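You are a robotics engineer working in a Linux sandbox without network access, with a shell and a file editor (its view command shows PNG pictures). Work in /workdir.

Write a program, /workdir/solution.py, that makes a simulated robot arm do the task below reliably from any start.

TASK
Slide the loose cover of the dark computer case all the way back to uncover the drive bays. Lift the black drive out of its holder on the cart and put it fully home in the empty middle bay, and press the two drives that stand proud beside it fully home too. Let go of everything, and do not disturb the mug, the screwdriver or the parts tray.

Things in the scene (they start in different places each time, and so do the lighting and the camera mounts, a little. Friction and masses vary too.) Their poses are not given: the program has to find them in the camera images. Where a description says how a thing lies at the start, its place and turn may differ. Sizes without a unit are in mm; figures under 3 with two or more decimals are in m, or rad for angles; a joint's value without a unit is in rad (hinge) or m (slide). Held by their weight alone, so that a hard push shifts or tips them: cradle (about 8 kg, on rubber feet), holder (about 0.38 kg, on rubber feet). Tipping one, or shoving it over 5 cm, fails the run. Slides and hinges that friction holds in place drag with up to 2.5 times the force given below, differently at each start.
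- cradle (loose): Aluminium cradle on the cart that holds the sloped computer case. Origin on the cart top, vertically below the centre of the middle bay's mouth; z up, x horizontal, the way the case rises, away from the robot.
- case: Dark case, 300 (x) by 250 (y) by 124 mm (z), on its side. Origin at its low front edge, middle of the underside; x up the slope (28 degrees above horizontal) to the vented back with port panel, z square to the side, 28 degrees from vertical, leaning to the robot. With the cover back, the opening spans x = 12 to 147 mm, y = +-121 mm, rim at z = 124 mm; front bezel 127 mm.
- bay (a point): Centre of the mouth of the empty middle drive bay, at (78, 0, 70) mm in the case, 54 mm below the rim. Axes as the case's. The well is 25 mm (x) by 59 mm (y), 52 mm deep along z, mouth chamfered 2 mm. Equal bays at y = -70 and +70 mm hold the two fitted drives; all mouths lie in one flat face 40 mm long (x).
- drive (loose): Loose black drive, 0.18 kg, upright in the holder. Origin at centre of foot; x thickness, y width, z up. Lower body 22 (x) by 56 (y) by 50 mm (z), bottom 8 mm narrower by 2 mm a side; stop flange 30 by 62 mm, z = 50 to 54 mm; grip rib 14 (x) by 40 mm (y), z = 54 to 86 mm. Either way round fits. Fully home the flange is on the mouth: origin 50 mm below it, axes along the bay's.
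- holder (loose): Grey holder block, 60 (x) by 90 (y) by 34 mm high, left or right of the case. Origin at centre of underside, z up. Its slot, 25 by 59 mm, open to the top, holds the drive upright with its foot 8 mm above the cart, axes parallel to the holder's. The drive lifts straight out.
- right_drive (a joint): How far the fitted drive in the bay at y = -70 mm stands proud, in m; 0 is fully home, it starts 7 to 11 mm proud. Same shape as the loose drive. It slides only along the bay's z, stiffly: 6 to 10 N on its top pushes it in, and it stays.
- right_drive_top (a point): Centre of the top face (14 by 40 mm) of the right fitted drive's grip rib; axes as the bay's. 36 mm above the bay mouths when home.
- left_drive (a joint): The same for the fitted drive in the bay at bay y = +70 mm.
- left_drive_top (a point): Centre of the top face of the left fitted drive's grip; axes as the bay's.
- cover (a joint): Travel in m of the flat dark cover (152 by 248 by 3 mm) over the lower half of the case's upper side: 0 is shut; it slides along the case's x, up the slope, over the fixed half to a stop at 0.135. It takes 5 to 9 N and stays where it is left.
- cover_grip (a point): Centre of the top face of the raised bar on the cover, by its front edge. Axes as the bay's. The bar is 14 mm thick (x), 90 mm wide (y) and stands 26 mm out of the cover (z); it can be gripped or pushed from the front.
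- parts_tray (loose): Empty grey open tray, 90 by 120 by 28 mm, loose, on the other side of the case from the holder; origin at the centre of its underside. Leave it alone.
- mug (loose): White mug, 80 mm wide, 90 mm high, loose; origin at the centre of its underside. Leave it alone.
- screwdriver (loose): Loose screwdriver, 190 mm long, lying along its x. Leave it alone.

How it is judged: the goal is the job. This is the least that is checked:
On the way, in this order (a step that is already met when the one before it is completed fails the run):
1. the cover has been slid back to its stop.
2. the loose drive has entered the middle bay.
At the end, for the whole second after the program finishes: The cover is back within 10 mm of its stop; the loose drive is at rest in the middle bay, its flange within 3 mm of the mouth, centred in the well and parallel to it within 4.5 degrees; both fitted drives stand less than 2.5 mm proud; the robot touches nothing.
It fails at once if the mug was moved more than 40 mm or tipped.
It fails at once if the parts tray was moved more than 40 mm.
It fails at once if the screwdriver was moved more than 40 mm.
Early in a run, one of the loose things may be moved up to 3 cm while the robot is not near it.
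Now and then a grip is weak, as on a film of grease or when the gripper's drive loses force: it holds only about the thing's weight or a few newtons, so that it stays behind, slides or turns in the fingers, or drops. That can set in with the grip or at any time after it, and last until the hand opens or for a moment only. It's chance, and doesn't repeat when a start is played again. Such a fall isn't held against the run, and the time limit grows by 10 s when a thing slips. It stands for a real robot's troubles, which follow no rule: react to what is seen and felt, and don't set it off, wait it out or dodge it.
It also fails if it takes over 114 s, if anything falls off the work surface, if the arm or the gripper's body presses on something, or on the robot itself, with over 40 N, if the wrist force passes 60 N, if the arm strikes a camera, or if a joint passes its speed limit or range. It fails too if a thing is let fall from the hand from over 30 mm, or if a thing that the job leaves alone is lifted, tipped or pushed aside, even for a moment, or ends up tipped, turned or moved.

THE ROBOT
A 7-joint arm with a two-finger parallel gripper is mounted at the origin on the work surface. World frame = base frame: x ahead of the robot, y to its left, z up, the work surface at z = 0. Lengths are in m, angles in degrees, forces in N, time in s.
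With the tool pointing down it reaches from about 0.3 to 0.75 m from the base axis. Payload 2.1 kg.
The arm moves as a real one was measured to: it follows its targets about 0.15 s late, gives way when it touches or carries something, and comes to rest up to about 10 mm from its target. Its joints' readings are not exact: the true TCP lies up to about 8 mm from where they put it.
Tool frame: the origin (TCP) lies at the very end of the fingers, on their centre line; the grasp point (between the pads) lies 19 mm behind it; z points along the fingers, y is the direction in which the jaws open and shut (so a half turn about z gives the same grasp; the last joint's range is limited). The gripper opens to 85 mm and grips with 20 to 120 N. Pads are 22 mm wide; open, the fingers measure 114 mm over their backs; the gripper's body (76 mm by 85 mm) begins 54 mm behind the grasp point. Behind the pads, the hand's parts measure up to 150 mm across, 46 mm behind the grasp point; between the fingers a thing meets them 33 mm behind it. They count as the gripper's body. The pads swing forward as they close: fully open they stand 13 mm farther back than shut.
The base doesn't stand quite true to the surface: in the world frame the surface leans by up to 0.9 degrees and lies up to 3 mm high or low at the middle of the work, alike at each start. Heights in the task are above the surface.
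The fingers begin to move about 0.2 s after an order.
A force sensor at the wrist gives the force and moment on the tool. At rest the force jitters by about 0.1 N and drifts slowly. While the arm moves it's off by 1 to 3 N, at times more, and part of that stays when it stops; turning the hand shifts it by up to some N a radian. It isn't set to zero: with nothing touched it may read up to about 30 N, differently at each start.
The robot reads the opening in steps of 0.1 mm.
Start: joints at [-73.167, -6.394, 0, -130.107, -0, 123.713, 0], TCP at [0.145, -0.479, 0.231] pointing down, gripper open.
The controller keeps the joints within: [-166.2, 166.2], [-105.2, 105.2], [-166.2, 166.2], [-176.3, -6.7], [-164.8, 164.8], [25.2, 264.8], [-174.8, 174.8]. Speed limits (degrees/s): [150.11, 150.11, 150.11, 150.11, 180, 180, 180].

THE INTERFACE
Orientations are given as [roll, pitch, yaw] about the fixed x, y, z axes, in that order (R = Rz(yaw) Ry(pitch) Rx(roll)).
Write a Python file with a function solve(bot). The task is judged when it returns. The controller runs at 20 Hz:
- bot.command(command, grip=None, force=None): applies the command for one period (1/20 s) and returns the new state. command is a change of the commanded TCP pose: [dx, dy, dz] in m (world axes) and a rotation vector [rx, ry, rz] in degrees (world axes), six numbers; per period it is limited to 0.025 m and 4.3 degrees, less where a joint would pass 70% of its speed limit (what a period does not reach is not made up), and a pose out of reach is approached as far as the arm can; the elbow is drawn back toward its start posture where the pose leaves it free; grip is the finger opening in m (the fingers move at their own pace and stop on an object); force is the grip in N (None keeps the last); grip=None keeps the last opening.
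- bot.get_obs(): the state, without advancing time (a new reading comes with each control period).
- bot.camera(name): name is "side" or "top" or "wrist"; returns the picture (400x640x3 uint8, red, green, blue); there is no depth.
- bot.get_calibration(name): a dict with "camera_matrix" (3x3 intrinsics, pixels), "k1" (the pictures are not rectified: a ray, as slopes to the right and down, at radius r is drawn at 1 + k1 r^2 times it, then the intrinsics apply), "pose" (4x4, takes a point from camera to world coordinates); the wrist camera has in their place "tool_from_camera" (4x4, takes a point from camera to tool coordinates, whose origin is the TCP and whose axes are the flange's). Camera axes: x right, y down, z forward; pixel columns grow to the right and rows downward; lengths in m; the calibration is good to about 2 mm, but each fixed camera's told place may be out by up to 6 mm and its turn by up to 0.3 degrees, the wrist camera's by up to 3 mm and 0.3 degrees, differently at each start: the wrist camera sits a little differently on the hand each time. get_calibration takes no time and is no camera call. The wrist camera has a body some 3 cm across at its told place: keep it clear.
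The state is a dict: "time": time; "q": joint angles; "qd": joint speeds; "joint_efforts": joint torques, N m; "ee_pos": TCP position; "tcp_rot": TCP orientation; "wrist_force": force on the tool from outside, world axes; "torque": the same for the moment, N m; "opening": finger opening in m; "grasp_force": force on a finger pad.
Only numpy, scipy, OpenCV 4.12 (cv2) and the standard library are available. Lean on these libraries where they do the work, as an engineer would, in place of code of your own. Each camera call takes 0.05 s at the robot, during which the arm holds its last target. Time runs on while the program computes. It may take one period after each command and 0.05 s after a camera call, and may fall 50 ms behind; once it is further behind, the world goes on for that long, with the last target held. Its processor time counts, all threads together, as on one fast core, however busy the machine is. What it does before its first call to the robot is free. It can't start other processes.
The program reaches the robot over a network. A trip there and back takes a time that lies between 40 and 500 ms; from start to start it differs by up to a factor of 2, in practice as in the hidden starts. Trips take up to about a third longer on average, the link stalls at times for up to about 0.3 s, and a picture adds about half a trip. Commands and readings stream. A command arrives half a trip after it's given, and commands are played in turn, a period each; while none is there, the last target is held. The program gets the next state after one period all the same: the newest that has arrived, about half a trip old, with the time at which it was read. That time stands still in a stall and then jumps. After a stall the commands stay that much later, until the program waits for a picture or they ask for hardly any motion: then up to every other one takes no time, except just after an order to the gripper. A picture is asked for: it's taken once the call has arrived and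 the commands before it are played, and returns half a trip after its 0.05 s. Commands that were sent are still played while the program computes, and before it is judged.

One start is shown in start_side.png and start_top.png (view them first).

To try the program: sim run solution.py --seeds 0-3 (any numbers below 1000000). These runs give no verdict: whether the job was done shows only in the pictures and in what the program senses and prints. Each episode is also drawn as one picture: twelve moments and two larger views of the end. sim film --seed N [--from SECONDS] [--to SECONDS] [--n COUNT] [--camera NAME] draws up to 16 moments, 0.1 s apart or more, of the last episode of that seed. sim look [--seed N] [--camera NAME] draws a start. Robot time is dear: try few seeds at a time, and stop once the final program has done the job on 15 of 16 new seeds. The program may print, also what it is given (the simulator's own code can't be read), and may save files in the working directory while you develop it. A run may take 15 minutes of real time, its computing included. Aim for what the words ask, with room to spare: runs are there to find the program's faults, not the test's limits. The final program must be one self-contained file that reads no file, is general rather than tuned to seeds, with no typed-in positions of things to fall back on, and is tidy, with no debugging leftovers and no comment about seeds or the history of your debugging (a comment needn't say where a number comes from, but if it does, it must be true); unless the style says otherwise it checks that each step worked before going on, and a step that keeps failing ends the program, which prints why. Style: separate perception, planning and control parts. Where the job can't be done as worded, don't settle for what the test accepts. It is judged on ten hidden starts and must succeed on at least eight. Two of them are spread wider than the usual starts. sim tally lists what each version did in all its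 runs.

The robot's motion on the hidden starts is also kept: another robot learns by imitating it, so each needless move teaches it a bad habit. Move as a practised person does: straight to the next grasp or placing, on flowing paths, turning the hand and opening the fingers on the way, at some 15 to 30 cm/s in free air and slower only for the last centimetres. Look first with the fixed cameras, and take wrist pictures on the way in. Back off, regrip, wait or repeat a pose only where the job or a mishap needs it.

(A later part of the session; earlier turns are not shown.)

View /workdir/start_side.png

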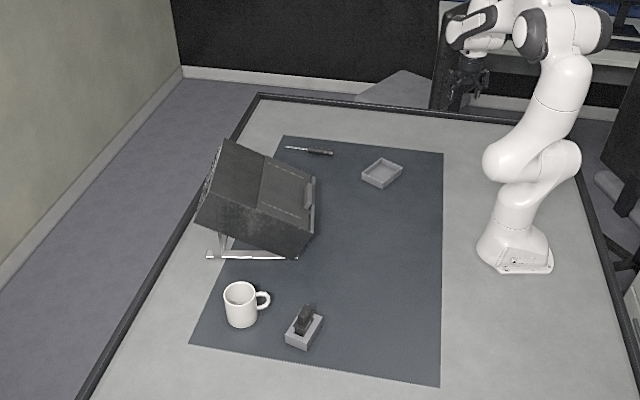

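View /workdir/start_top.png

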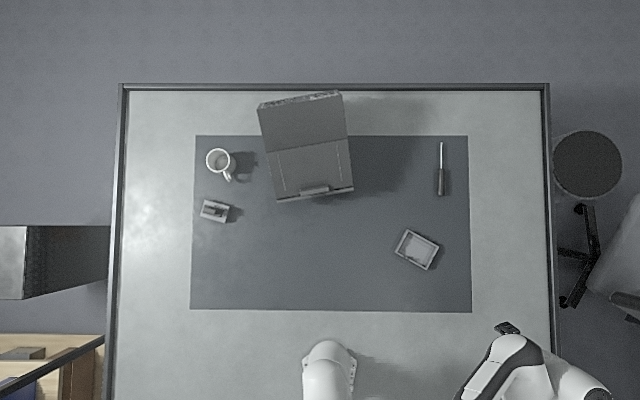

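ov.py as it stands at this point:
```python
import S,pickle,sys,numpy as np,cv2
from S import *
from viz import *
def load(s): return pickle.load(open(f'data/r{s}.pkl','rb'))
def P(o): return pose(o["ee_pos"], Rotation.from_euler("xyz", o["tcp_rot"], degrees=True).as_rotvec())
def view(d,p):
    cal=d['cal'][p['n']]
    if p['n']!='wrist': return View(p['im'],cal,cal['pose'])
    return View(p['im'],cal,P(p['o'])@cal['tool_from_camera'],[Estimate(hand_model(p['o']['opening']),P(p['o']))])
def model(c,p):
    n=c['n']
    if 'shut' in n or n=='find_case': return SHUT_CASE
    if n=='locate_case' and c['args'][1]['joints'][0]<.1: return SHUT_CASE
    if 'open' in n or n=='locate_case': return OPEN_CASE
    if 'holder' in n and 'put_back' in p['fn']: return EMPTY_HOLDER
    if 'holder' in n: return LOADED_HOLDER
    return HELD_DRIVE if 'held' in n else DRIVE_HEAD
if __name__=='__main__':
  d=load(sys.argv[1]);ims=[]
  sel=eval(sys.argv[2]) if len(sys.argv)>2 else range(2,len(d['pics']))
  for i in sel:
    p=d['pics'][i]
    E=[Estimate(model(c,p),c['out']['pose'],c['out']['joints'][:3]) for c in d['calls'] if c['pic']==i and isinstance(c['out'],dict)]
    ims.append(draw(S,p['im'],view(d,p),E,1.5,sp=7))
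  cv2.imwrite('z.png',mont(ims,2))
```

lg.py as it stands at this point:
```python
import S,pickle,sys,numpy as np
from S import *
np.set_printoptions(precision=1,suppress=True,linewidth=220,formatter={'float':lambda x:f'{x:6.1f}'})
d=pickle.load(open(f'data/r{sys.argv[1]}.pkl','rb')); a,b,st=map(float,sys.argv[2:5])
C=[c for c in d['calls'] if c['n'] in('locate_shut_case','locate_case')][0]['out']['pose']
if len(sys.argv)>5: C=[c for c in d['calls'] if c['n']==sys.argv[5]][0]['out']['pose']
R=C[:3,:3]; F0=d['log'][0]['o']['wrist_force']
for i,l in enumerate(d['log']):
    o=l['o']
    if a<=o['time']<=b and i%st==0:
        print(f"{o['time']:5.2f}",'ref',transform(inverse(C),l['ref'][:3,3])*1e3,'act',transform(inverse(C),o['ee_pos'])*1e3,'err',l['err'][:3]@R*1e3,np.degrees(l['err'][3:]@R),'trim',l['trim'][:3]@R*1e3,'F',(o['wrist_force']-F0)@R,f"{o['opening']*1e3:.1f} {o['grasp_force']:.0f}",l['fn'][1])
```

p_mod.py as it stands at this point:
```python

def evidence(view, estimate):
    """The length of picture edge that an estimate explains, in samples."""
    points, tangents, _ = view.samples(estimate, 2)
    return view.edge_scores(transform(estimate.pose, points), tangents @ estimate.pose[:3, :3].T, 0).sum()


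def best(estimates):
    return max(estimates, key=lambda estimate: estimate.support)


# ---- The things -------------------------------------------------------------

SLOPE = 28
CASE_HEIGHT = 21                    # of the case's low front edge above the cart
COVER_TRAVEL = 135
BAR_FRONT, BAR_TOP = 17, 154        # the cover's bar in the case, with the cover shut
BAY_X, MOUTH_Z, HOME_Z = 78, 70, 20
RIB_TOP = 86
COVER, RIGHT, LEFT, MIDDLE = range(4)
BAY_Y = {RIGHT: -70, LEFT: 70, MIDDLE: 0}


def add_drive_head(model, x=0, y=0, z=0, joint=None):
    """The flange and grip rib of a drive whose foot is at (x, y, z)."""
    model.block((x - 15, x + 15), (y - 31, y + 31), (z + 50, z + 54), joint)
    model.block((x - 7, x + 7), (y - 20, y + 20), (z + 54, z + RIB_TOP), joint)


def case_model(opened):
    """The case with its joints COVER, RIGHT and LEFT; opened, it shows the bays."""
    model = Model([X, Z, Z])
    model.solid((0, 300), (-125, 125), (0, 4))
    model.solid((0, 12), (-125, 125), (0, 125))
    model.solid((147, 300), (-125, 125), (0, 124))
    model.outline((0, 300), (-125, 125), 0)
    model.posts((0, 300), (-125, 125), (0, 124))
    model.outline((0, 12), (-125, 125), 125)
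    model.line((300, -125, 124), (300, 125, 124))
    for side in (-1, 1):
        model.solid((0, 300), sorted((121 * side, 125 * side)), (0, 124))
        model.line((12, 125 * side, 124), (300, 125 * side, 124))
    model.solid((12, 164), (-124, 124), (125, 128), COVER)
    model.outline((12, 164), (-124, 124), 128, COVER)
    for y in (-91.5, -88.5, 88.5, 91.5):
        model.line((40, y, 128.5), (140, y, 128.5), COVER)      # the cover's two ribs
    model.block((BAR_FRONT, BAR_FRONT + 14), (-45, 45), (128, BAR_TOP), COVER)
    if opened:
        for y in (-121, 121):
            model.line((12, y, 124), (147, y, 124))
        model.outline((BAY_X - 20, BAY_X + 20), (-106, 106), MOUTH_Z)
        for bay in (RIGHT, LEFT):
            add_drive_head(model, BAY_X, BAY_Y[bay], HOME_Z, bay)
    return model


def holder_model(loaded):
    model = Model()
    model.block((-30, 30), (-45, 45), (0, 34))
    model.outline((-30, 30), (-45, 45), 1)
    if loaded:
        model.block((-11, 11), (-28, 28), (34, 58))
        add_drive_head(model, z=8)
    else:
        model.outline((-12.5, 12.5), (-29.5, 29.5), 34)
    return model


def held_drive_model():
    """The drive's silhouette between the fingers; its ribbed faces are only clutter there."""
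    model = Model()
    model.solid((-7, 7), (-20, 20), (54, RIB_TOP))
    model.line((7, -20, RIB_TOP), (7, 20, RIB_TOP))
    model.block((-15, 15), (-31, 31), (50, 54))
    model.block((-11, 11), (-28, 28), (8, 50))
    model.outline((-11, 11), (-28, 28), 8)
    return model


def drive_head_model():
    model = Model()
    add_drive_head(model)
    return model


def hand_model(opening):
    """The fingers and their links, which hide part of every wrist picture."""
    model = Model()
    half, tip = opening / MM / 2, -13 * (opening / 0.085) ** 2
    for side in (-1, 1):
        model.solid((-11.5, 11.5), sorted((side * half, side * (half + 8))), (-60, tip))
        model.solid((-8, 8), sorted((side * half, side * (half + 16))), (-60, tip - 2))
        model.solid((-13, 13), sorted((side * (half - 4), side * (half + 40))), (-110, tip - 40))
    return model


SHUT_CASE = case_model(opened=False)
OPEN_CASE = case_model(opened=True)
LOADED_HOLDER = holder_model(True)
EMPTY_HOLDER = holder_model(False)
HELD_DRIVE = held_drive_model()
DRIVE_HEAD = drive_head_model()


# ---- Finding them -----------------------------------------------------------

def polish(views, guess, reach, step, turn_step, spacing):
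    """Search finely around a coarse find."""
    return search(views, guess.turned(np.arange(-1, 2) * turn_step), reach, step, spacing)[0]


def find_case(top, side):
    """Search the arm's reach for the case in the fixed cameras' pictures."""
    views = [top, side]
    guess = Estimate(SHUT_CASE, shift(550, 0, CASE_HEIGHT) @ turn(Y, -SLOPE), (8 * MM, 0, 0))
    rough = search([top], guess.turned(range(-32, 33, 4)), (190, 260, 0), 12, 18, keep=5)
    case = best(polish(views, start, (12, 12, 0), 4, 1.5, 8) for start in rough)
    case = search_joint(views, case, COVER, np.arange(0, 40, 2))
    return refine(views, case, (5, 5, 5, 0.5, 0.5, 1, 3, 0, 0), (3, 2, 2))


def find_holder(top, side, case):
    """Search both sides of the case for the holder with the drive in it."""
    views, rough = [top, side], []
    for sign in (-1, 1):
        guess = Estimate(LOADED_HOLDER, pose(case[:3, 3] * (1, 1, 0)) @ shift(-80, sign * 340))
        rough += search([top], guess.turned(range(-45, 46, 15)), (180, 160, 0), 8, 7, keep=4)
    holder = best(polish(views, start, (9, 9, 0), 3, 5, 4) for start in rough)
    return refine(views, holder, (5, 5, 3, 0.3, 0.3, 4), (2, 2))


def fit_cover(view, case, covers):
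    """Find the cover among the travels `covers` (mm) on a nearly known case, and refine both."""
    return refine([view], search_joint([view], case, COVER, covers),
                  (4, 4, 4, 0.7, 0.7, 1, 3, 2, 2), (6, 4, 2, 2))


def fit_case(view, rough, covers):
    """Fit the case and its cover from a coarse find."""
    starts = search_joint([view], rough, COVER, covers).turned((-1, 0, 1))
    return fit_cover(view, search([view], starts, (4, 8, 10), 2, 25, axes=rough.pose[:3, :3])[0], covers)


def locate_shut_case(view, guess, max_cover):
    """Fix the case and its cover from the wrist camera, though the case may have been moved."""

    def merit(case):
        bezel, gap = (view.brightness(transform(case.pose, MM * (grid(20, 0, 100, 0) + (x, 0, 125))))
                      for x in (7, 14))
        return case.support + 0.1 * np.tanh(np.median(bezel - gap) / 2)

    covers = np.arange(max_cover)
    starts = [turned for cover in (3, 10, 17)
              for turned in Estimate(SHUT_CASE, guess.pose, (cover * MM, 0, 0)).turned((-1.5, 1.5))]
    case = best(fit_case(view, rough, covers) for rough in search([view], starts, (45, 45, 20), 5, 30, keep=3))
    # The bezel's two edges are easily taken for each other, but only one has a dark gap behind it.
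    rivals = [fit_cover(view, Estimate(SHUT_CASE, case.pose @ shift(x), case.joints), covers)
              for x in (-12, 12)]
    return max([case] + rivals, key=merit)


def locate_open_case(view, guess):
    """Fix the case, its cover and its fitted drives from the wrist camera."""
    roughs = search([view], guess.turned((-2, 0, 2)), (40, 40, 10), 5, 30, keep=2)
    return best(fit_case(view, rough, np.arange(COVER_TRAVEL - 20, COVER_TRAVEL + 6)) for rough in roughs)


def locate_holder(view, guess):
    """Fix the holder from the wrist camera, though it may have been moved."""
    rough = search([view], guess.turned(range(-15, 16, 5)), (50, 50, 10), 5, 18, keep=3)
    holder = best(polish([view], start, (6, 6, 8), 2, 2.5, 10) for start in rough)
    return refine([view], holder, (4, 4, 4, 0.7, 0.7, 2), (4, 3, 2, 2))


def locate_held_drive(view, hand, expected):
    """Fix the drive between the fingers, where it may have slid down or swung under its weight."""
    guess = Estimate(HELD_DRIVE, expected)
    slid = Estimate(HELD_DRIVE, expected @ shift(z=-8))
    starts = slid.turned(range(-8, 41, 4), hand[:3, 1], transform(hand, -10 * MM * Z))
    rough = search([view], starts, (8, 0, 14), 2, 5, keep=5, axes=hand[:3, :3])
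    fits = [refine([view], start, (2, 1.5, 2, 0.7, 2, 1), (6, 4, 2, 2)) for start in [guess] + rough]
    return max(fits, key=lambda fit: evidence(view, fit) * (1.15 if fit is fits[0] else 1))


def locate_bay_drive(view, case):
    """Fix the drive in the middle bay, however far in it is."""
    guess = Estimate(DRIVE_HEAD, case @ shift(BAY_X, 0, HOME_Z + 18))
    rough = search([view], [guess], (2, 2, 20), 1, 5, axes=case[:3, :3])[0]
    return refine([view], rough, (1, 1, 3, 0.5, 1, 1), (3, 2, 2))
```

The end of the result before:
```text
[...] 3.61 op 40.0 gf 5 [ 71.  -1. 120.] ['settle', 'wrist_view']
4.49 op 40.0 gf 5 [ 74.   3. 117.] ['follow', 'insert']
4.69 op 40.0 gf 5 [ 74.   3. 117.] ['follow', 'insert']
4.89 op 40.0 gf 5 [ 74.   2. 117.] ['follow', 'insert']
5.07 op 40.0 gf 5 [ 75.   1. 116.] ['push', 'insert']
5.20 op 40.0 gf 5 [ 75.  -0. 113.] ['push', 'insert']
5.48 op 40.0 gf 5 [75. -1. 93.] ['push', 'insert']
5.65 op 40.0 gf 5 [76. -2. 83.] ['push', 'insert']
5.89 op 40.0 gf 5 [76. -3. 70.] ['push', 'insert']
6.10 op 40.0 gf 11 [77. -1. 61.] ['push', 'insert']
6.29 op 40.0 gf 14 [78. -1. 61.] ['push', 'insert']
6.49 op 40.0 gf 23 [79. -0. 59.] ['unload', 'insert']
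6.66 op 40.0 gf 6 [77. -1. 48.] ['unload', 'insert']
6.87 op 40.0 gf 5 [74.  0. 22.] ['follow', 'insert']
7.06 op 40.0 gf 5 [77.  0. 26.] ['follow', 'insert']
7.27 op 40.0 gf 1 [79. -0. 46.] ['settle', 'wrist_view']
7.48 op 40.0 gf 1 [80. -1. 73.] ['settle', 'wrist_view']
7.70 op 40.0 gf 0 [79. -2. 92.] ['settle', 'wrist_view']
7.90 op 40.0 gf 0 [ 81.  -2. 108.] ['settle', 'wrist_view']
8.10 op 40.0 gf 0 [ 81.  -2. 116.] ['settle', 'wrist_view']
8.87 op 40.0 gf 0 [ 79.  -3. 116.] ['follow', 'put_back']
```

```bash
cd /workdir && python3 ov.py 2 "[5,6,7,8]"; python3 lg.py 2 24.0 27 1 | cut -c1-200
```

View /workdir/z.png

View /workdir/pics/film_36_2.png

```text
24.35 ref [  74.5    2.6  178.1] act [  73.6    2.6  174.3] err [   3.1    0.3    4.8] [   0.0   -1.0   -0.1] trim [   1.9   -0.1    0.5] F [  -0.9    0.4   -0.7] 40.0 5 follow
24.40 ref [  74.5    2.5  177.9] act [  73.6    2.6  174.4] err [   0.9   -0.0    3.8] [   0.0   -0.7    0.0] trim [   1.9   -0.1    0.6] F [  -0.9    0.5   -0.8] 40.0 5 follow
24.45 ref [  74.6    2.5  177.3] act [  73.6    2.6  174.4] err [   0.9   -0.0    3.8] [   0.0   -0.7    0.0] trim [   2.0   -0.1    0.8] F [  -0.9    0.5   -0.8] 40.0 5 follow
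24.51 ref [  74.7    2.4  176.1] act [  73.6    2.6  174.4] err [   0.9   -0.1    3.8] [   0.0   -0.7    0.0] trim [   2.0   -0.1    0.9] F [  -0.9    0.5   -0.9] 40.0 5 follow
24.55 ref [  74.8    2.2  174.4] act [  73.6    2.6  174.4] err [   0.9   -0.1    3.8] [   0.0   -0.7    0.0] trim [   2.0   -0.1    1.1] F [  -0.8    0.6   -0.9] 40.0 5 follow
24.60 ref [  75.0    2.0  172.0] act [  73.6    2.6  174.4] err [   0.9   -0.0    3.5] [   0.0   -0.7    0.0] trim [   2.1   -0.1    1.2] F [  -0.9    0.5   -0.8] 40.0 5 follow
24.65 ref [  75.2    1.8  169.0] act [  73.6    2.6  174.4] err [   1.0   -0.1    2.9] [   0.0   -0.7   -0.0] trim [   2.1   -0.1    1.3] F [  -0.8    0.4   -0.9] 40.0 5 follow
24.71 ref [  75.4    1.5  165.7] act [  73.7    2.5  174.4] err [   1.0   -0.2    1.8] [   0.0   -0.7   -0.0] trim [   2.2   -0.1    1.4] F [  -1.0    0.4   -0.8] 40.0 5 follow
24.75 ref [  75.7    1.2  162.2] act [  73.8    2.4  174.4] err [   1.1   -0.2    0.0] [   0.1   -0.6   -0.0] trim [   2.2   -0.1    1.4] F [  -1.0    0.5   -0.9] 40.0 5 follow
24.78 ref [  75.9    0.9  158.7] act [  73.8    2.3  174.3] err [   1.0   -0.1   -0.0] [   0.1   -0.6   -0.0] trim [   2.3   -0.1    1.4] F [  -0.9    0.6   -0.8] 40.0 5 follow
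24.85 ref [  76.2    0.6  155.1] act [  74.0    1.8  174.3] err [   1.0   -0.0    0.0] [   0.1   -0.6   -0.0] trim [   2.3   -0.1    1.4] F [  -0.9    0.8   -0.7] 40.0 5 follow
24.89 ref [  76.4    0.3  151.6] act [  74.0    1.4  174.1] err [   0.8    0.4    0.1] [   0.1   -0.5   -0.0] trim [   2.3   -0.1    1.4] F [  -0.7    0.7   -0.8] 40.0 5 follow
24.93 ref [  76.7    0.0  148.0] act [  73.9    1.0  173.8] err [   0.9    0.8   -0.1] [   0.2   -0.5   -0.0] trim [   2.4   -0.1    1.4] F [  -1.0    0.8   -0.7] 40.0 5 push
25.00 ref [  76.9   -0.2  144.5] act [  73.9    0.2  172.3] err [   0.9    1.2   -0.1] [   0.2   -0.5   -0.0] trim [   2.4   -0.1    1.4] F [  -0.9    1.1   -0.4] 40.0 5 push
25.05 ref [  77.1   -0.5  141.1] act [  73.9   -0.1  170.5] err [   1.0    1.8   -0.3] [   0.2   -0.5   -0.0] trim [   2.4   -0.1    1.4] F [  -1.4    0.7   -0.6] 40.0 5 push
25.06 ref [  77.3   -0.7  137.8] act [  73.9   -0.2  170.1] err [   1.2    2.0   -0.2] [   0.2   -0.5   -0.0] trim [   2.4   -0.1    1.4] F [  -1.3    0.6   -0.3] 40.0 5 push
25.06 ref [  77.4   -0.8  134.7] act [  73.9   -0.2  170.1] err [   1.2    2.1   -0.2] [   0.2   -0.5   -0.0] trim [   2.4   -0.1    1.4] F [  -1.3    0.6   -0.3] 40.0 5 push
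25.18 ref [  77.5   -0.9  131.7] act [  73.9   -0.6  162.3] err [   1.2    2.1   -0.2] [   0.2   -0.5   -0.0] trim [   2.4   -0.1    1.4] F [  -0.7    1.1   -1.0] 40.0 5 push
25.23 ref [  77.5   -1.0  128.8] act [  73.9   -0.8  158.4] err [   1.8    1.9   -0.1] [   0.2   -0.5    0.0] trim [   2.4   -0.1    1.4] F [  -0.5    0.6   -0.9] 40.0 5 push
25.27 ref [  77.4   -1.0  126.0] act [  74.0   -1.0  155.1] err [   2.1    1.7   -0.3] [   0.2   -0.4    0.1] trim [   2.4   -0.1    1.4] F [  -1.0    0.2   -1.1] 40.0 5 push
25.33 ref [  77.4   -1.0  123.2] act [  74.3   -1.3  150.5] err [   2.2    1.7    0.1] [   0.2   -0.4    0.1] trim [   2.4   -0.1    1.4] F [  -1.7   -0.2   -1.8] 40.0 5 push
25.40 ref [  77.4   -0.9  120.5] act [  74.8   -1.4  146.2] err [   2.2    1.5    0.1] [   0.2   -0.4    0.2] trim [   2.4   -0.1    1.4] F [  -0.9    0.8   -1.4] 40.0 5 push
25.44 ref [  77.3   -0.9  117.7] act [  75.1   -1.3  144.0] err [   2.0    1.2   -0.2] [   0.2   -0.4    0.2] trim [   2.4   -0.1    1.4] F [  -1.0    0.5   -1.2] 40.0 5 push
25.49 ref [  77.3   -0.9  115.0] act [  75.4   -1.4  141.5] err [   1.9    1.0    0.1] [   0.1   -0.4    0.2] trim [   2.4   -0.1    1.4] F [  -1.0    0.3   -0.1] 40.0 5 push
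25.51 ref [  77.2   -0.9  112.2] act [  75.5   -1.4  140.7] err [   1.7    0.9    0.1] [   0.1   -0.4    0.3] trim [   2.4   -0.1    1.4] F [  -0.9    0.5   -0.3] 40.0 5 push
25.56 ref [  77.2   -0.9  109.5] act [  75.8   -1.6  138.2] err [   1.6    0.9   -0.1] [   0.1   -0.4    0.3] trim [   2.4   -0.1    1.4] F [  -0.6    0.3   -0.5] 40.0 5 push
25.66 ref [  77.1   -0.9  106.7] act [  75.9   -2.3  132.7] err [   1.5    0.9    0.1] [   0.2   -0.4    0.3] trim [   2.4   -0.1    1.4] F [  -0.5    0.5   -0.4] 40.0 5 push
25.71 ref [  77.1   -0.8  104.0] act [  75.9   -2.5  129.8] err [   1.5    1.4   -0.2] [   0.2   -0.4    0.2] trim [   2.4   -0.1    1.4] F [  -0.7    0.3   -0.3] 40.0 5 push
25.75 ref [  77.1   -0.8  101.2] act [  75.8   -2.7  127.4] err [   1.6    1.6   -0.2] [   0.2   -0.4    0.2] trim [   2.4   -0.1    1.4] F [  -0.3    0.3   -0.7] 40.0 5 push
25.80 ref [  77.0   -0.8   98.5] act [  75.6   -2.7  124.4] err [   1.7    1.7   -0.2] [   0.2   -0.4    0.1] trim [   2.4   -0.1    1.4] F [  -1.1    0.5   -0.5] 40.0 5 push
25.86 ref [  77.0   -0.8   95.7] act [  75.5   -2.7  121.1] err [   1.8    1.7   -0.0] [   0.1   -0.4    0.1] trim [   2.4   -0.1    1.4] F [  -0.9    0.2   -1.0] 40.0 5 push
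25.91 ref [  76.9   -0.8   93.0] act [  75.9   -1.6  118.7] err [   1.8    1.7   -0.2] [   0.1   -0.4    0.1] trim [   2.4   -0.1    1.4] F [  -1.7    1.2   11.8] 40.0 10 push
25.96 ref [  76.9   -0.8   90.3] act [  76.8   -0.8  118.4] err [   1.4    0.7    0.2] [   0.0   -0.3    0.1] trim [   2.4   -0.1    1.4] F [  -1.7   -0.2    9.3] 40.0 11 push
26.01 ref [  76.8   -0.7   87.7] act [  77.3   -0.8  118.4] err [   0.6   -0.2    0.1] [   0.1   -0.2    0.1] trim [   2.4   -0.1    1.4] F [  -2.0    1.3    9.4] 40.0 11 push
26.05 ref [  76.8   -0.7   85.4] act [  77.3   -0.7  118.2] err [   0.0   -0.1    0.1] [   0.1   -0.1    0.1] trim [   2.4   -0.1    1.4] F [  -2.1    1.1   13.2] 40.0 12 push
26.09 ref [  76.8   -0.7   83.3] act [  77.3   -0.6  118.1] err [   0.1   -0.3   -0.1] [   0.2   -0.1    0.1] trim [   2.4   -0.1    1.4] F [  -2.2    0.8   15.3] 40.0 13 push
26.15 ref [  76.8   -0.7   81.5] act [  77.4   -0.5  117.8] err [   0.0   -0.3    0.1] [   0.2   -0.1    0.2] trim [   2.4   -0.1    1.4] F [  -2.3    1.5   17.2] 40.0 14 push
26.19 ref [  76.8   -0.7   81.6] act [  77.5   -0.3  117.6] err [  -0.1   -0.5   -0.1] [   0.3   -0.1    0.2] trim [   2.4   -0.1    1.4] F [  -2.5    1.1   18.4] 40.0 15 unload
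26.24 ref [  76.8   -0.7   81.9] act [  77.8   -0.1  117.3] err [  -0.2   -0.6   -2.6] [   0.3   -0.1    0.2] trim [   2.4   -0.1    1.4] F [  -2.9    1.2   23.7] 40.0 18 unload
26.30 ref [  76.8   -0.7   82.9] act [  78.2    0.1  117.0] err [  -0.6   -0.8   -5.1] [   0.4   -0.0    0.2] trim [   2.4   -0.1    1.4] F [  -3.2    1.6   27.0] 40.0 21 unload
26.35 ref [  76.8   -0.7   84.8] act [  78.5    0.3  116.7] err [  -1.0   -1.0   -7.5] [   0.5   -0.0    0.2] trim [   2.4   -0.1    1.4] F [  -3.2    1.7   29.2] 40.0 23 unload
26.37 ref [  76.8   -0.7   87.6] act [  78.5    0.3  116.6] err [  -1.3   -1.2  -10.0] [   0.5    0.0    0.3] trim [   2.4   -0.1    1.4] F [  -3.4    1.1   30.1] 40.0 24 unload
26.37 ref [  76.9   -0.8   91.5] act [  78.5    0.3  116.6] err [  -1.4   -1.2  -12.6] [   0.5    0.0    0.3] trim [   2.4   -0.1    1.4] F [  -3.4    1.1   30.1] 40.0 24 unload
26.37 ref [  77.0   -0.8   96.2] act [  78.5    0.3  116.6] err [  -1.4   -1.2  -12.6] [   0.5    0.0    0.3] trim [   2.4   -0.1    1.4] F [  -3.4    1.1   30.1] 40.0 24 unload
26.52 ref [  77.1   -0.8  101.5] act [  76.7   -0.6  104.8] err [  -1.4   -1.2  -12.6] [   0.5    0.0    0.3] trim [   2.4   -0.1    1.4] F [   0.5    3.9    1.1] 40.0 6 unload
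26.60 ref [  77.2   -0.9  107.2] act [  74.0    0.0   90.0] err [   0.3   -0.2   -9.1] [   0.4    0.0    0.4] trim [   2.4   -0.1    1.4] F [  -0.1    3.1   -1.6] 40.0 5 unload
26.66 ref [  77.2   -0.9  112.8] act [  72.7    0.3   82.6] err [   2.9   -0.8   -0.1] [   0.0   -0.1    0.6] trim [   2.4   -0.1    1.4] F [   1.8    2.6   -2.3] 40.0 5 follow
26.68 ref [  77.3   -0.9  118.4] act [  72.8    0.3   81.3] err [   4.1   -1.0   -0.1] [  -0.1   -0.3    0.8] trim [   2.4   -0.1    1.4] F [   1.3    2.4   -2.4] 40.0 5 follow
26.73 ref [  77.4   -1.0  123.9] act [  73.0    0.4   79.3] err [   4.0   -1.0    0.2] [  -0.1   -0.3    0.8] trim [   2.4   -0.1    1.4] F [  -0.8    1.4   -2.2] 40.0 5 follow
26.79 ref [  77.5   -1.0  129.0] act [  73.4    0.4   79.5] err [   3.7   -1.1    2.2] [  -0.1   -0.3    0.8] trim [   2.4   -0.1    1.4] F [  -1.1    0.4   -0.9] 40.0 5 follow
26.86 ref [  77.6   -1.0  133.9] act [  74.5    0.3   80.9] err [   3.3   -1.1    2.0] [  -0.2   -0.3    0.7] trim [   2.4   -0.1    1.4] F [  -1.1    1.2   -1.6] 40.0 5 follow
26.88 ref [  77.6   -1.0  138.5] act [  74.8    0.3   81.4] err [   2.2   -1.0    0.6] [  -0.2   -0.2    0.5] trim [   2.4   -0.1    1.4] F [  -1.2    1.4   -1.9] 40.0 5 follow
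26.92 ref [  77.7   -1.1  142.9] act [  75.5    0.3   83.2] err [   1.9   -1.0    0.1] [  -0.2   -0.1    0.5] trim [   2.4   -0.1    1.4] F [  -1.4    1.4   -1.8] 40.0 5 follow
```

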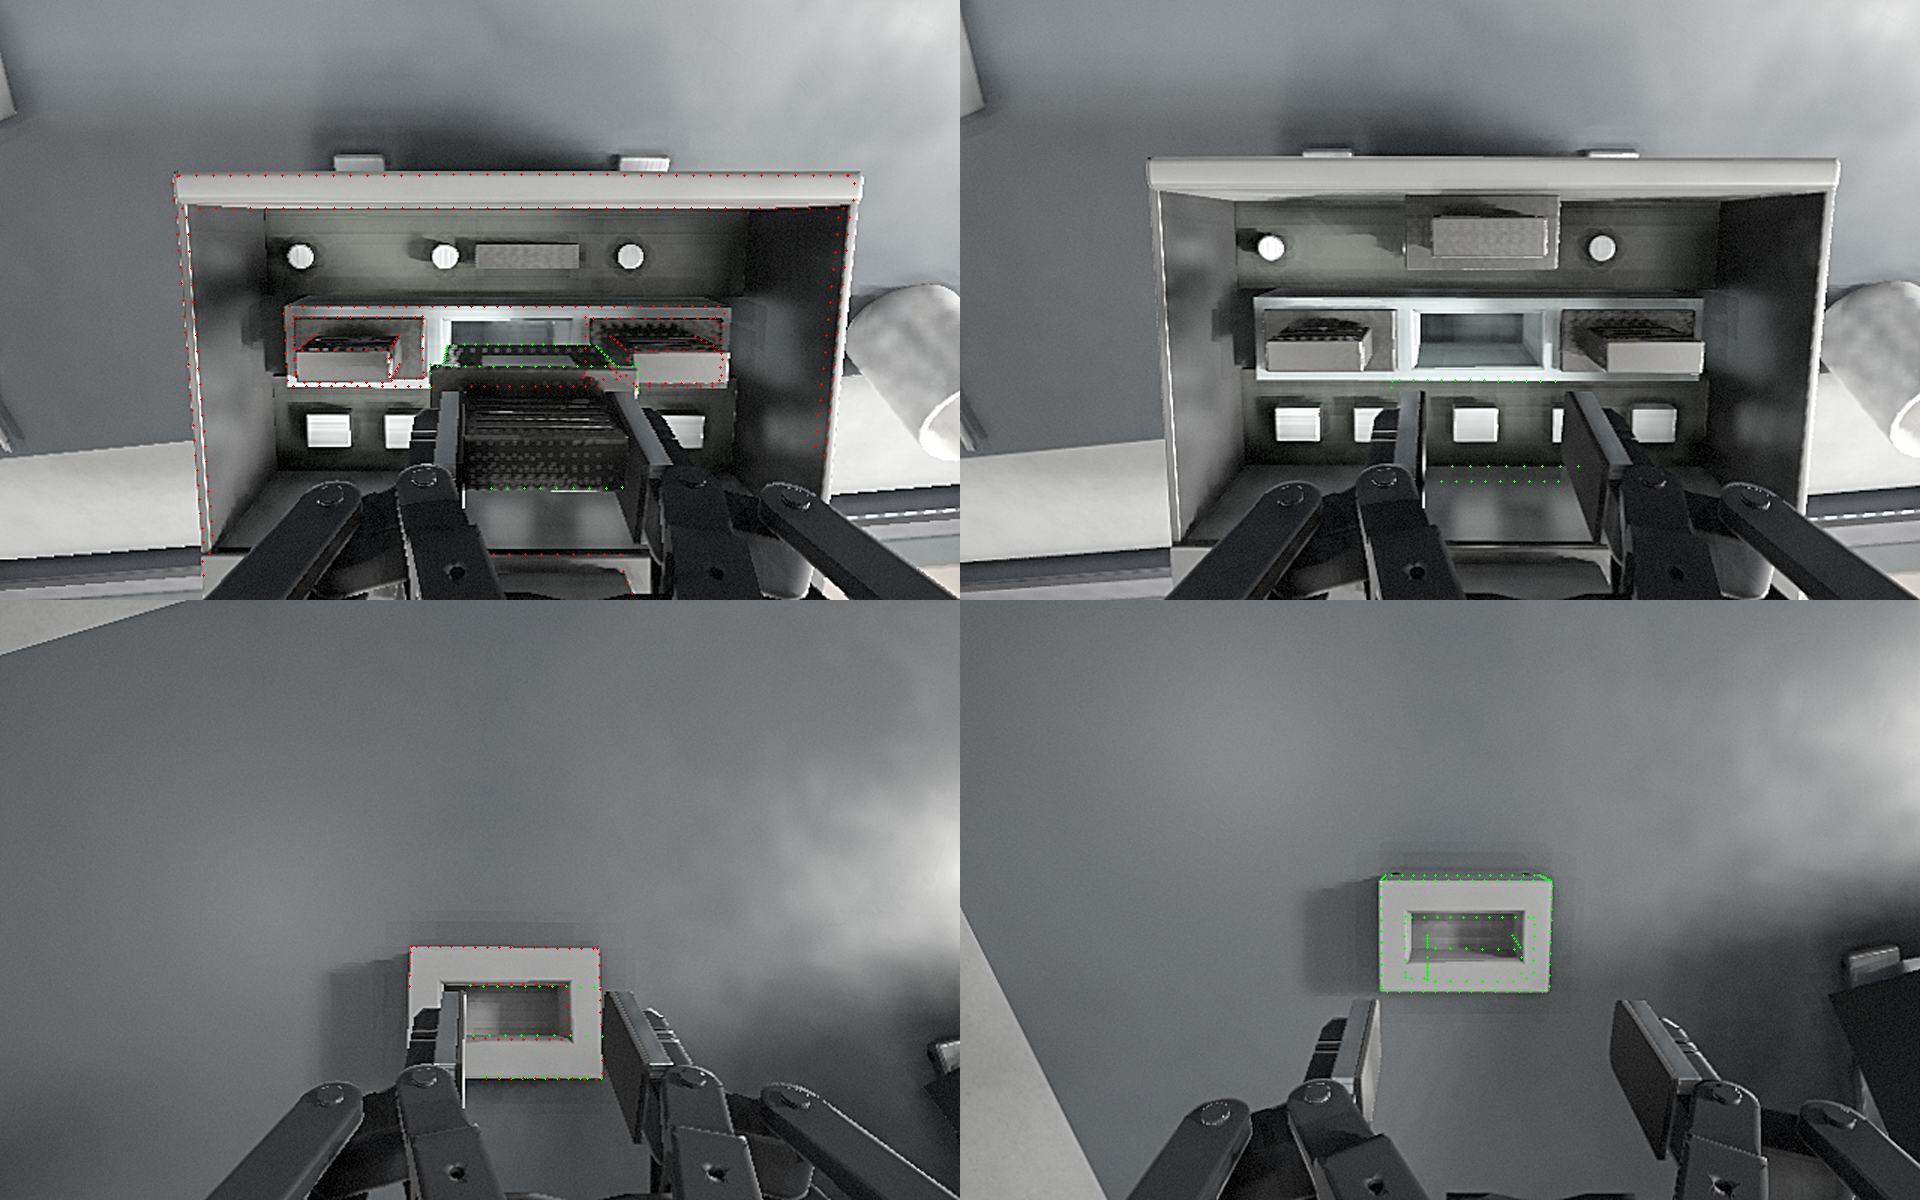

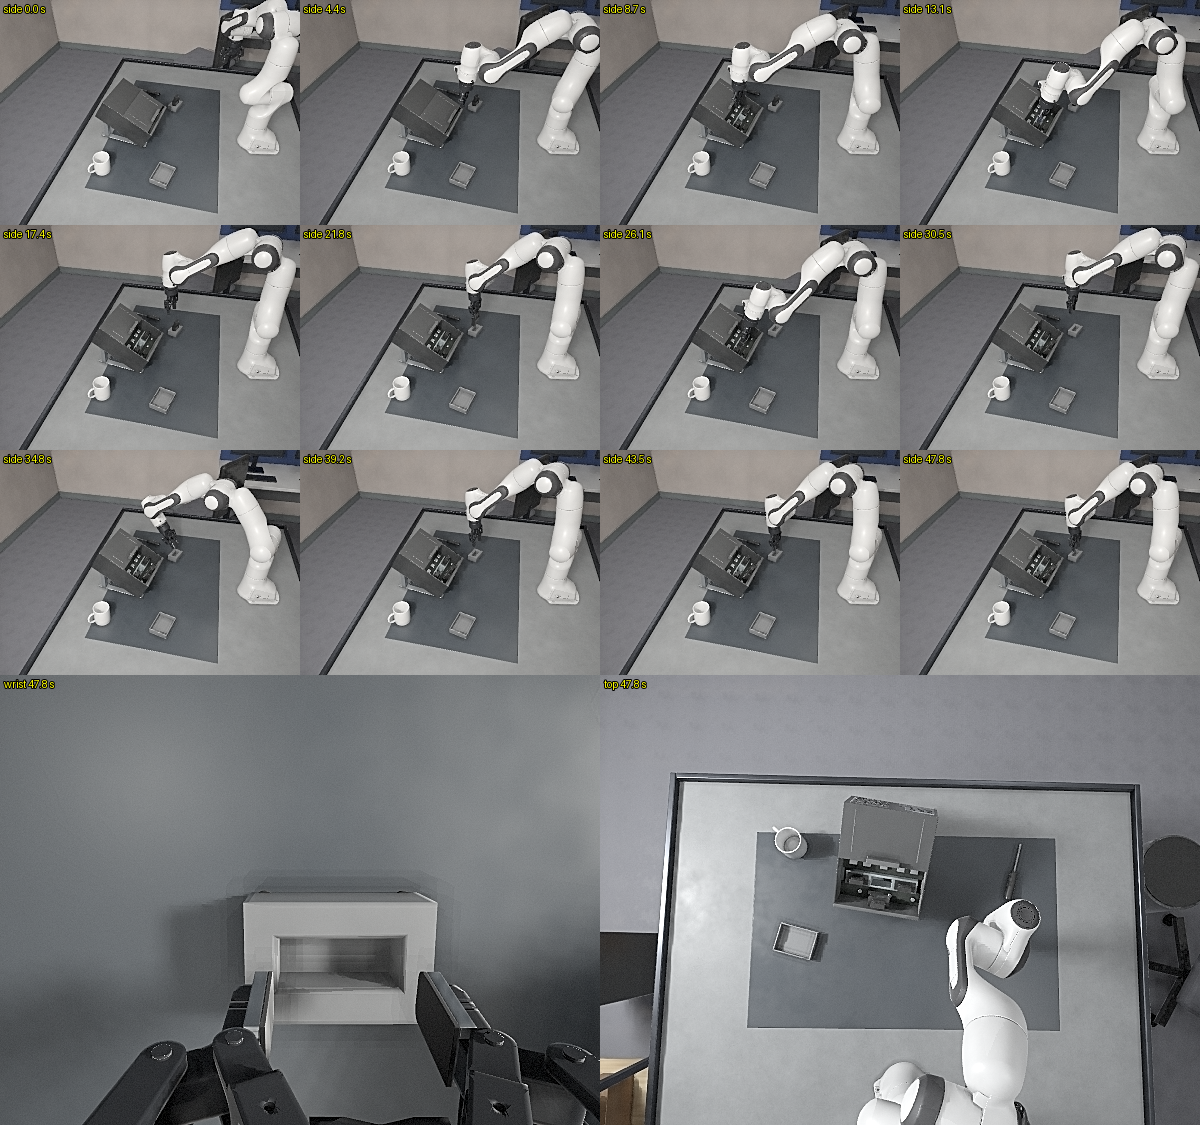

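```bash
cd /workdir && cp data/r2.pkl data/r902.pkl && cp data/keep_r2.pkl data/r2.pkl && cat >> p_mod.py <<'E'


def locate_fallen_drive(view, case):
    """Search the pocket between the bezel and the bays for a drive that has landed on its foot."""
    flanges = [case @ shift(32, 0, 65) @ turn(Y, pitch) @ turn(Z, yaw)
               for pitch, yaw in grid(10, 10, 10)]
    starts = [Estimate(DRIVE_HEAD, flange @ shift(z=-52)) for flange in flanges]
    roughs = search([view], starts, (9, 87, 12), 3, 12, keep=4, axes=case[:3, :3])
    return best(refine([view], rough, (3, 3, 3, 5, 5, 5), (6, 5, 4, 3, 2, 2)) for rough in roughs)


def holds_drive(view, holder):
    return holder.support > view.support(Estimate(EMPTY_HOLDER, holder.pose))
E
cat p_head.py p_per.py p_mod.py p_plan.py p_ctl.py p_task.py > S.py; cat > t15.py <<'E'
from ov import *
import time
np.set_printoptions(precision=1,suppress=True,linewidth=220)
for s in [902]+list(range(12)):
    d=load(s)
    for k in d['calls']:
        p=d['pics'][k['pic']]
        if k['n']=='locate_holder' and 'put_back' not in p['fn']:
            v=view(d,p);e=locate_holder(v,Estimate(LOADED_HOLDER,k['args'][1]['pose'])); print(s,'holder',round(e.support,2),round(v.support(Estimate(EMPTY_HOLDER,e.pose)),2), round(v.support(Estimate(DRIVE_HEAD,e.pose@shift(z=8))),2))
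    C=[q for q in d['calls'] if 'locate' in q['n'] and 'case' in q['n'] and q['out']['joints'][0]>.1]
    for i,c in ([(6,C[-1])] if s==902 else [(C[0]['pic'],C[0]),(C[-1]['pic'],C[-1])]):
        p=d['pics'][i];v=view(d,p);case=locate_open_case(v,Estimate(OPEN_CASE,c['out']['pose'],c['out']['joints'][:3]));t=time.process_time()
        e=locate_fallen_drive(v,case.pose);t=time.process_time()-t;b=locate_bay_drive(v,case.pose);rel=difference(inverse(case.pose)@e.pose,np.eye(4))
        print('   ',s,i,'fallen',round(e.support,2),rel[:3]*1e3,np.degrees(rel[3:]),round(t,2),'bay',round(b.support,2),(inverse(case.pose)@b.pose)[:3,3]*1e3)
        if s==902: cv2.imwrite('z.png',draw(S,p['im'],v,[e,b],2,sp=5))
E
python3 t15.py; python3 -c "
from ov import *
print(load(2)['cal']['wrist']['tool_from_camera'])"
```

View /workdir/z.png

```text
902 holder 0.74 0.64 0.62
902 holder 0.51 0.83 0.09
    902 6 fallen 0.55 [43.5 -3.8 24.3] [-1.4 -9.3  0. ] 0.36 bay 0.39 [78.9 -1.5 22.2]
0 holder 0.78 0.72 0.7
    0 3 fallen 0.49 [16.9 17.   8.8] [-1.1 10.1 -0.5] 0.51 bay 0.35 [77.8  1.4 29.1]
    0 6 fallen 0.48 [40.2  6.4  4.7] [ 1.6  4.6 -0. ] 0.48 bay 0.67 [75.5 -1.6 19.9]
1 holder 0.74 0.65 0.66
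    1 3 fallen 0.51 [ 50.4 -41.9  25.8] [ -1.  -13.5  -0.2] 0.45 bay 0.52 [77.7  1.1 19.4]
    1 6 fallen 0.47 [16.1  9.8  8.7] [ 3.8 11.3  0.5] 0.34 bay 0.61 [76.6  0.3 17.3]
2 holder 0.74 0.65 0.67
    2 3 fallen 0.5 [ 50.  -41.3  29.9] [ -0.4 -12.8   0.2] 0.3 bay 0.33 [75.3 -0.3 38.6]
    2 6 fallen 0.58 [50.3  4.   5.9] [-0.3 -9.3  0.1] 0.27 bay 0.75 [76.9  1.5 16. ]
3 holder 0.64 0.63 0.45
    3 3 fallen 0.44 [ 50.8 -41.   28.2] [ -1.5 -12.6  -0.5] 0.41 bay 0.42 [80.1  0.9 20.8]
    3 6 fallen 0.41 [ 43.8 -70.7  17.1] [-1.7 -5.1  0. ] 0.34 bay 0.63 [75.5 -0.9 22. ]
4 holder 0.71 0.65 0.57
    4 3 fallen 0.47 [15.5 19.5 29.1] [1.1 8.6 0.1] 0.33 bay 0.3 [78.4  2.2 20.3]
    4 6 fallen 0.55 [16.9  5.3 -0.9] [ 0.3 10.6 -0. ] 0.27 bay 0.7 [76.7  1.1 17.5]
5 holder 0.79 0.7 0.73
    5 4 fallen 0.45 [15.5 -5.  16.2] [ 1.8 10.9  0.4] 0.4 bay 0.38 [79.4 -1.4 19.8]
    5 7 fallen 0.52 [16.2  6.3  2.3] [ 1.2 10.8  0.2] 0.25 bay 0.75 [76.6 -1.3 18.1]
6 holder 0.73 0.63 0.65
    6 3 fallen 0.51 [14.6 -8.  23. ] [ 0.7 11.4  0.5] 0.38 bay 0.35 [78.6 -2.  27.5]
    6 6 fallen 0.52 [14.9  4.7 21.6] [-0.3 11.4  0.6] 0.33 bay 0.66 [76.7 -0.9 17.3]
7 holder 0.73 0.58 0.73
7 holder 0.7 0.57 0.7
    7 3 fallen 0.53 [16.9 13.2  0.4] [-2.4 10.3 -0.7] 0.31 bay 0.34 [78.9  1.3 22. ]
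    7 7 fallen 0.5 [39.7  5.4 -1. ] [ 0.1  4.7 -0.1] 0.28 bay 0.76 [76.  -1.  19.7]
8 holder 0.72 0.67 0.57
    8 3 fallen 0.5 [52.9 -8.5 28.6] [  0.9 -12.   -0.1] 0.3 bay 0.44 [77.8 -1.8 36.7]
    8 6 fallen 0.48 [51.   4.9  2.5] [ 0.2 -9.8 -0.1] 0.25 bay 0.66 [76.2 -0.9 18. ]
9 holder 0.73 0.64 0.63
    9 3 fallen 0.49 [17.3 -6.9  8.2] [-0.4  9.5  0.2] 0.27 bay 0.37 [78.7 -2.2 22.4]
    9 8 fallen 0.38 [ 30.7 -54.2  19.9] [-0.4  8.6 -0.1] 0.32 bay 0.74 [76.2 -1.  18.2]
10 holder 0.68 0.66 0.54
    10 3 fallen 0.48 [ 51.7 -48.   10.4] [ -3.3 -14.    0. ] 0.29 bay 0.36 [75.4  1.7 33. ]
    10 6 fallen 0.46 [39.6  4.7  3. ] [-0.1  5.1 -0.1] 0.25 bay 0.79 [76.3 -0.2 20.4]
11 holder 0.74 0.65 0.71
    11 3 fallen 0.47 [17.8 -5.5 10.7] [0.3 8.7 0.9] 0.27 bay 0.34 [77.9 -2.  19.6]
    11 6 fallen 0.46 [46.   4.1  4.8] [ 0.3 -6.4  0.4] 0.29 bay 0.78 [76.5 -1.1 17. ]
[[-6.35672143e-04  9.47466318e-01  3.19854924e-01 -8.28940958e-02]
 [-9.99999641e-01 -4.23185525e-04 -7.33826076e-04  1.72784919e-02]
 [-5.59917516e-04 -3.19855276e-01  9.47466247e-01 -1.42850053e-01]
 [ 0.00000000e+00  0.00000000e+00  0.00000000e+00  1.00000000e+00]]
```

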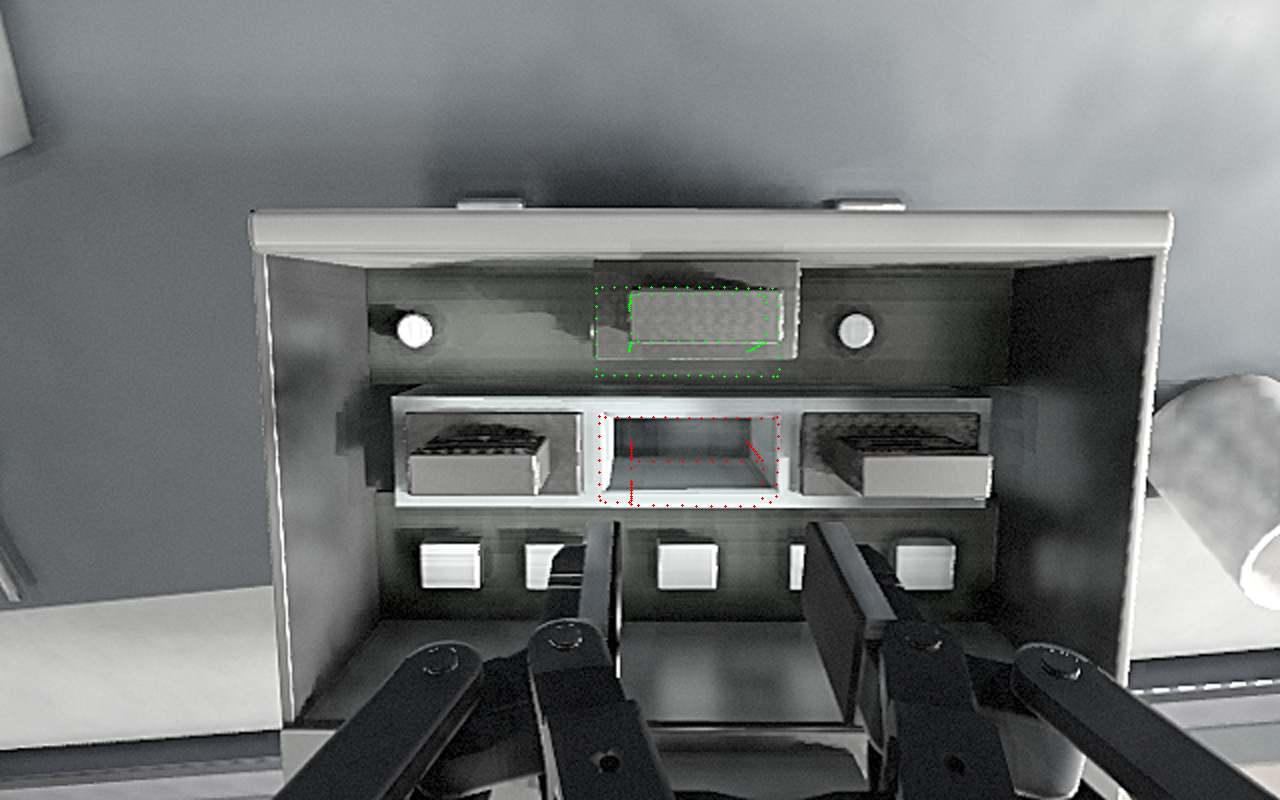

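```bash
cd /workdir && python3 - <<'E'
s=open('p_mod.py').read()
s=s[:s.index("def locate_fallen_drive")]+'''def locate_fallen_drive(view, case):
    """Search the pocket in front of the bays for a drive that leans upright on the front wall."""
    flanges = [case @ shift(28, 0, 68) @ turn(Y, pitch) @ turn(Z, yaw)
               for pitch, yaw in itertools.product(range(-20, 11, 5), (-4, 0, 4))]
    starts = [Estimate(DRIVE_TOPS, flange @ shift(z=-52)) for flange in flanges]
    roughs = search([view], starts, (3, 87, 15), 3, 12, keep=4, axes=case[:3, :3])
    return best(refine([view], rough, (2, 3, 3, 5, 5, 5), (6, 5, 4, 3, 2, 2)) for rough in roughs)


def holds_drive(view, holder):
    return view.support(Estimate(DRIVE_HEAD, holder @ shift(z=SLOT_FLOOR))) >= SEEN
'''
s=s.replace('''def hand_model(''','''def drive_tops_model():
    """The top faces of the flange and the rib, all that shows of a drive seen from its end."""
    model = Model()
    model.solid((-7, 7), (-20, 20), (54, RIB_TOP))
    model.outline((-7, 7), (-20, 20), RIB_TOP)
    model.outline((-15, 15), (-31, 31), 54)
    return model


def hand_model(''').replace("DRIVE_HEAD = drive_head_model()\n","DRIVE_HEAD = drive_head_model()\nDRIVE_TOPS = drive_tops_model()\n")
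s=s.replace("RIB_TOP = 86\n","RIB_TOP = 86\nSLOT_FLOOR = 8                      # height of the drive's foot in the holder\nSEEN = 0.3                          # the least edge support at which a thing counts as found\n").replace("add_drive_head(model, z=8)","add_drive_head(model, z=SLOT_FLOOR)")
open('p_mod.py','w').write(s)
E
cat p_head.py p_per.py p_mod.py p_plan.py p_ctl.py p_task.py > S.py; sed -i "s/b=locate_bay_drive(v,case.pose);/b=locate_bay_drive(v,case.pose);S.DRIVE_HEAD=DRIVE_TOPS;b2=locate_bay_drive(v,case.pose);S.DRIVE_HEAD=DRIVE_HEAD;/; s/\[:3,3\]\*1e3)\$/[:3,3]*1e3,round(b2.support,2),(inverse(case.pose)@b2.pose)[:3,3]*1e3)/" t15.py; python3 t15.py | grep -v holder
```

View /workdir/z.png

```text
    902 6 fallen 0.58 [19.1 10.6  2.6] [2.  5.5 0.3] 0.24 bay 0.39 [78.9 -1.5 22.2] 0.58 [78.6  2.  25.8]
    0 3 fallen 0.5 [29.9 21.  15. ] [ 1.2 -5.4  1.3] 0.23 bay 0.35 [77.8  1.4 29.1] 0.52 [77.8  1.6 29.1]
    0 6 fallen 0.56 [ 37.7 -76.9  30.8] [ 0.3 -9.7 -0. ] 0.25 bay 0.67 [75.5 -1.6 19.9] 0.84 [75.3 -1.2 21.3]
    1 3 fallen 0.5 [18.6  4.5  2.4] [-0.   9.3 -0.3] 0.24 bay 0.52 [77.7  1.1 19.4] 0.67 [78.2  1.2 20. ]
    1 6 fallen 0.5 [16.1  6.9 13.5] [ 0.1 11.2 -0.1] 0.25 bay 0.61 [76.6  0.3 17.3] 0.72 [76.5 -0.1 20. ]
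    2 3 fallen 0.42 [29.5  3.1 32.9] [-0.6  2.8  0.1] 0.22 bay 0.33 [75.3 -0.3 38.6] 0.47 [77.9 -1.2 18. ]
    2 6 fallen 0.46 [ 24.2 -55.8  30.1] [-1.4  5.6  0.1] 0.27 bay 0.75 [76.9  1.5 16. ] 0.82 [75.6  0.4 21.6]
    3 3 fallen 0.38 [18.9 20.2 17.6] [1.7 9.  2. ] 0.28 bay 0.42 [80.1  0.9 20.8] 0.61 [80.1  0.9 20.8]
    3 6 fallen 0.61 [ 24.1 -78.3  29.7] [-0.8  5.5  0.2] 0.32 bay 0.63 [75.5 -0.9 22. ] 0.75 [75.4 -0.9 22.6]
    4 3 fallen 0.49 [16.6 68.7 21.9] [-0.9 11.3 -0.2] 0.24 bay 0.3 [78.4  2.2 20.3] 0.44 [78.3  1.  21.5]
    4 6 fallen 0.46 [ 26.9 -87.5   5.9] [-1.6  4.2 -0.7] 0.23 bay 0.7 [76.7  1.1 17.5] 0.76 [76.2  0.4 20. ]
    5 4 fallen 0.39 [34.9 16.6  8.7] [  2.1 -10.9   0.2] 0.22 bay 0.38 [79.4 -1.4 19.8] 0.61 [79.5 -0.8 19.9]
    5 7 fallen 0.43 [ 16.2 -55.2  27.3] [ 0.2 13.  -0. ] 0.24 bay 0.75 [76.6 -1.3 18.1] 0.79 [75.6 -1.  23.2]
    6 3 fallen 0.51 [13.9 -9.1 30.1] [ 1.2 11.8  0.2] 0.27 bay 0.35 [78.6 -2.  27.5] 0.47 [78.5 -2.  27.6]
    6 6 fallen 0.52 [ 20.5 -57.6  17.5] [ 0.3 10.7 -0.2] 0.28 bay 0.66 [76.7 -0.9 17.3] 0.8 [75.9 -0.7 21.7]
    7 3 fallen 0.5 [31.9 10.3 21.5] [-1.1 -8.7 -0.8] 0.27 bay 0.34 [78.9  1.3 22. ] 0.54 [76.2  2.  24.9]
    7 7 fallen 0.47 [ 42.2 -78.5  28.3] [ -0.9 -13.2   1.2] 0.28 bay 0.76 [76.  -1.  19.7] 0.85 [75.6 -0.6 22.6]
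    8 3 fallen 0.53 [14.7 -2.5  4.7] [ 0.2 12.2  0.3] 0.22 bay 0.44 [77.8 -1.8 36.7] 0.58 [77.8 -1.8 36.7]
    8 6 fallen 0.49 [27.6 64.3 12. ] [ 0.5  3.  -0.2] 0.23 bay 0.66 [76.2 -0.9 18. ] 0.81 [76.1 -1.  18.9]
    9 3 fallen 0.52 [ 39.  -83.4  31.7] [ -0.6 -12.    0.3] 0.23 bay 0.37 [78.7 -2.2 22.4] 0.47 [78.8 -2.1 22.1]
    9 8 fallen 0.33 [ 37.1 -67.7  24.2] [  2.2 -10.    0.1] 0.3 bay 0.74 [76.2 -1.  18.2] 0.87 [75.7 -0.9 20. ]
    10 3 fallen 0.42 [16.8 20.9 20.7] [-0.1 11.5 -0. ] 0.22 bay 0.36 [75.4  1.7 33. ] 0.46 [77.8  0.9 19.5]
    10 6 fallen 0.48 [ 24.7 -79.4  26.7] [-1.7  5.4 -0.4] 0.24 bay 0.79 [76.3 -0.2 20.4] 0.75 [76.1  0.1 21.2]
    11 3 fallen 0.57 [ 39.5 -87.   31.5] [ -1.7 -13.    0.7] 0.37 bay 0.34 [77.9 -2.  19.6] 0.47 [77.7 -1.8 18.9]
    11 6 fallen 0.5 [ 38.7 -76.3  31.2] [ -0.2 -10.    0.2] 0.25 bay 0.78 [76.5 -1.1 17. ] 0.79 [75.4 -1.2 23.3]
```

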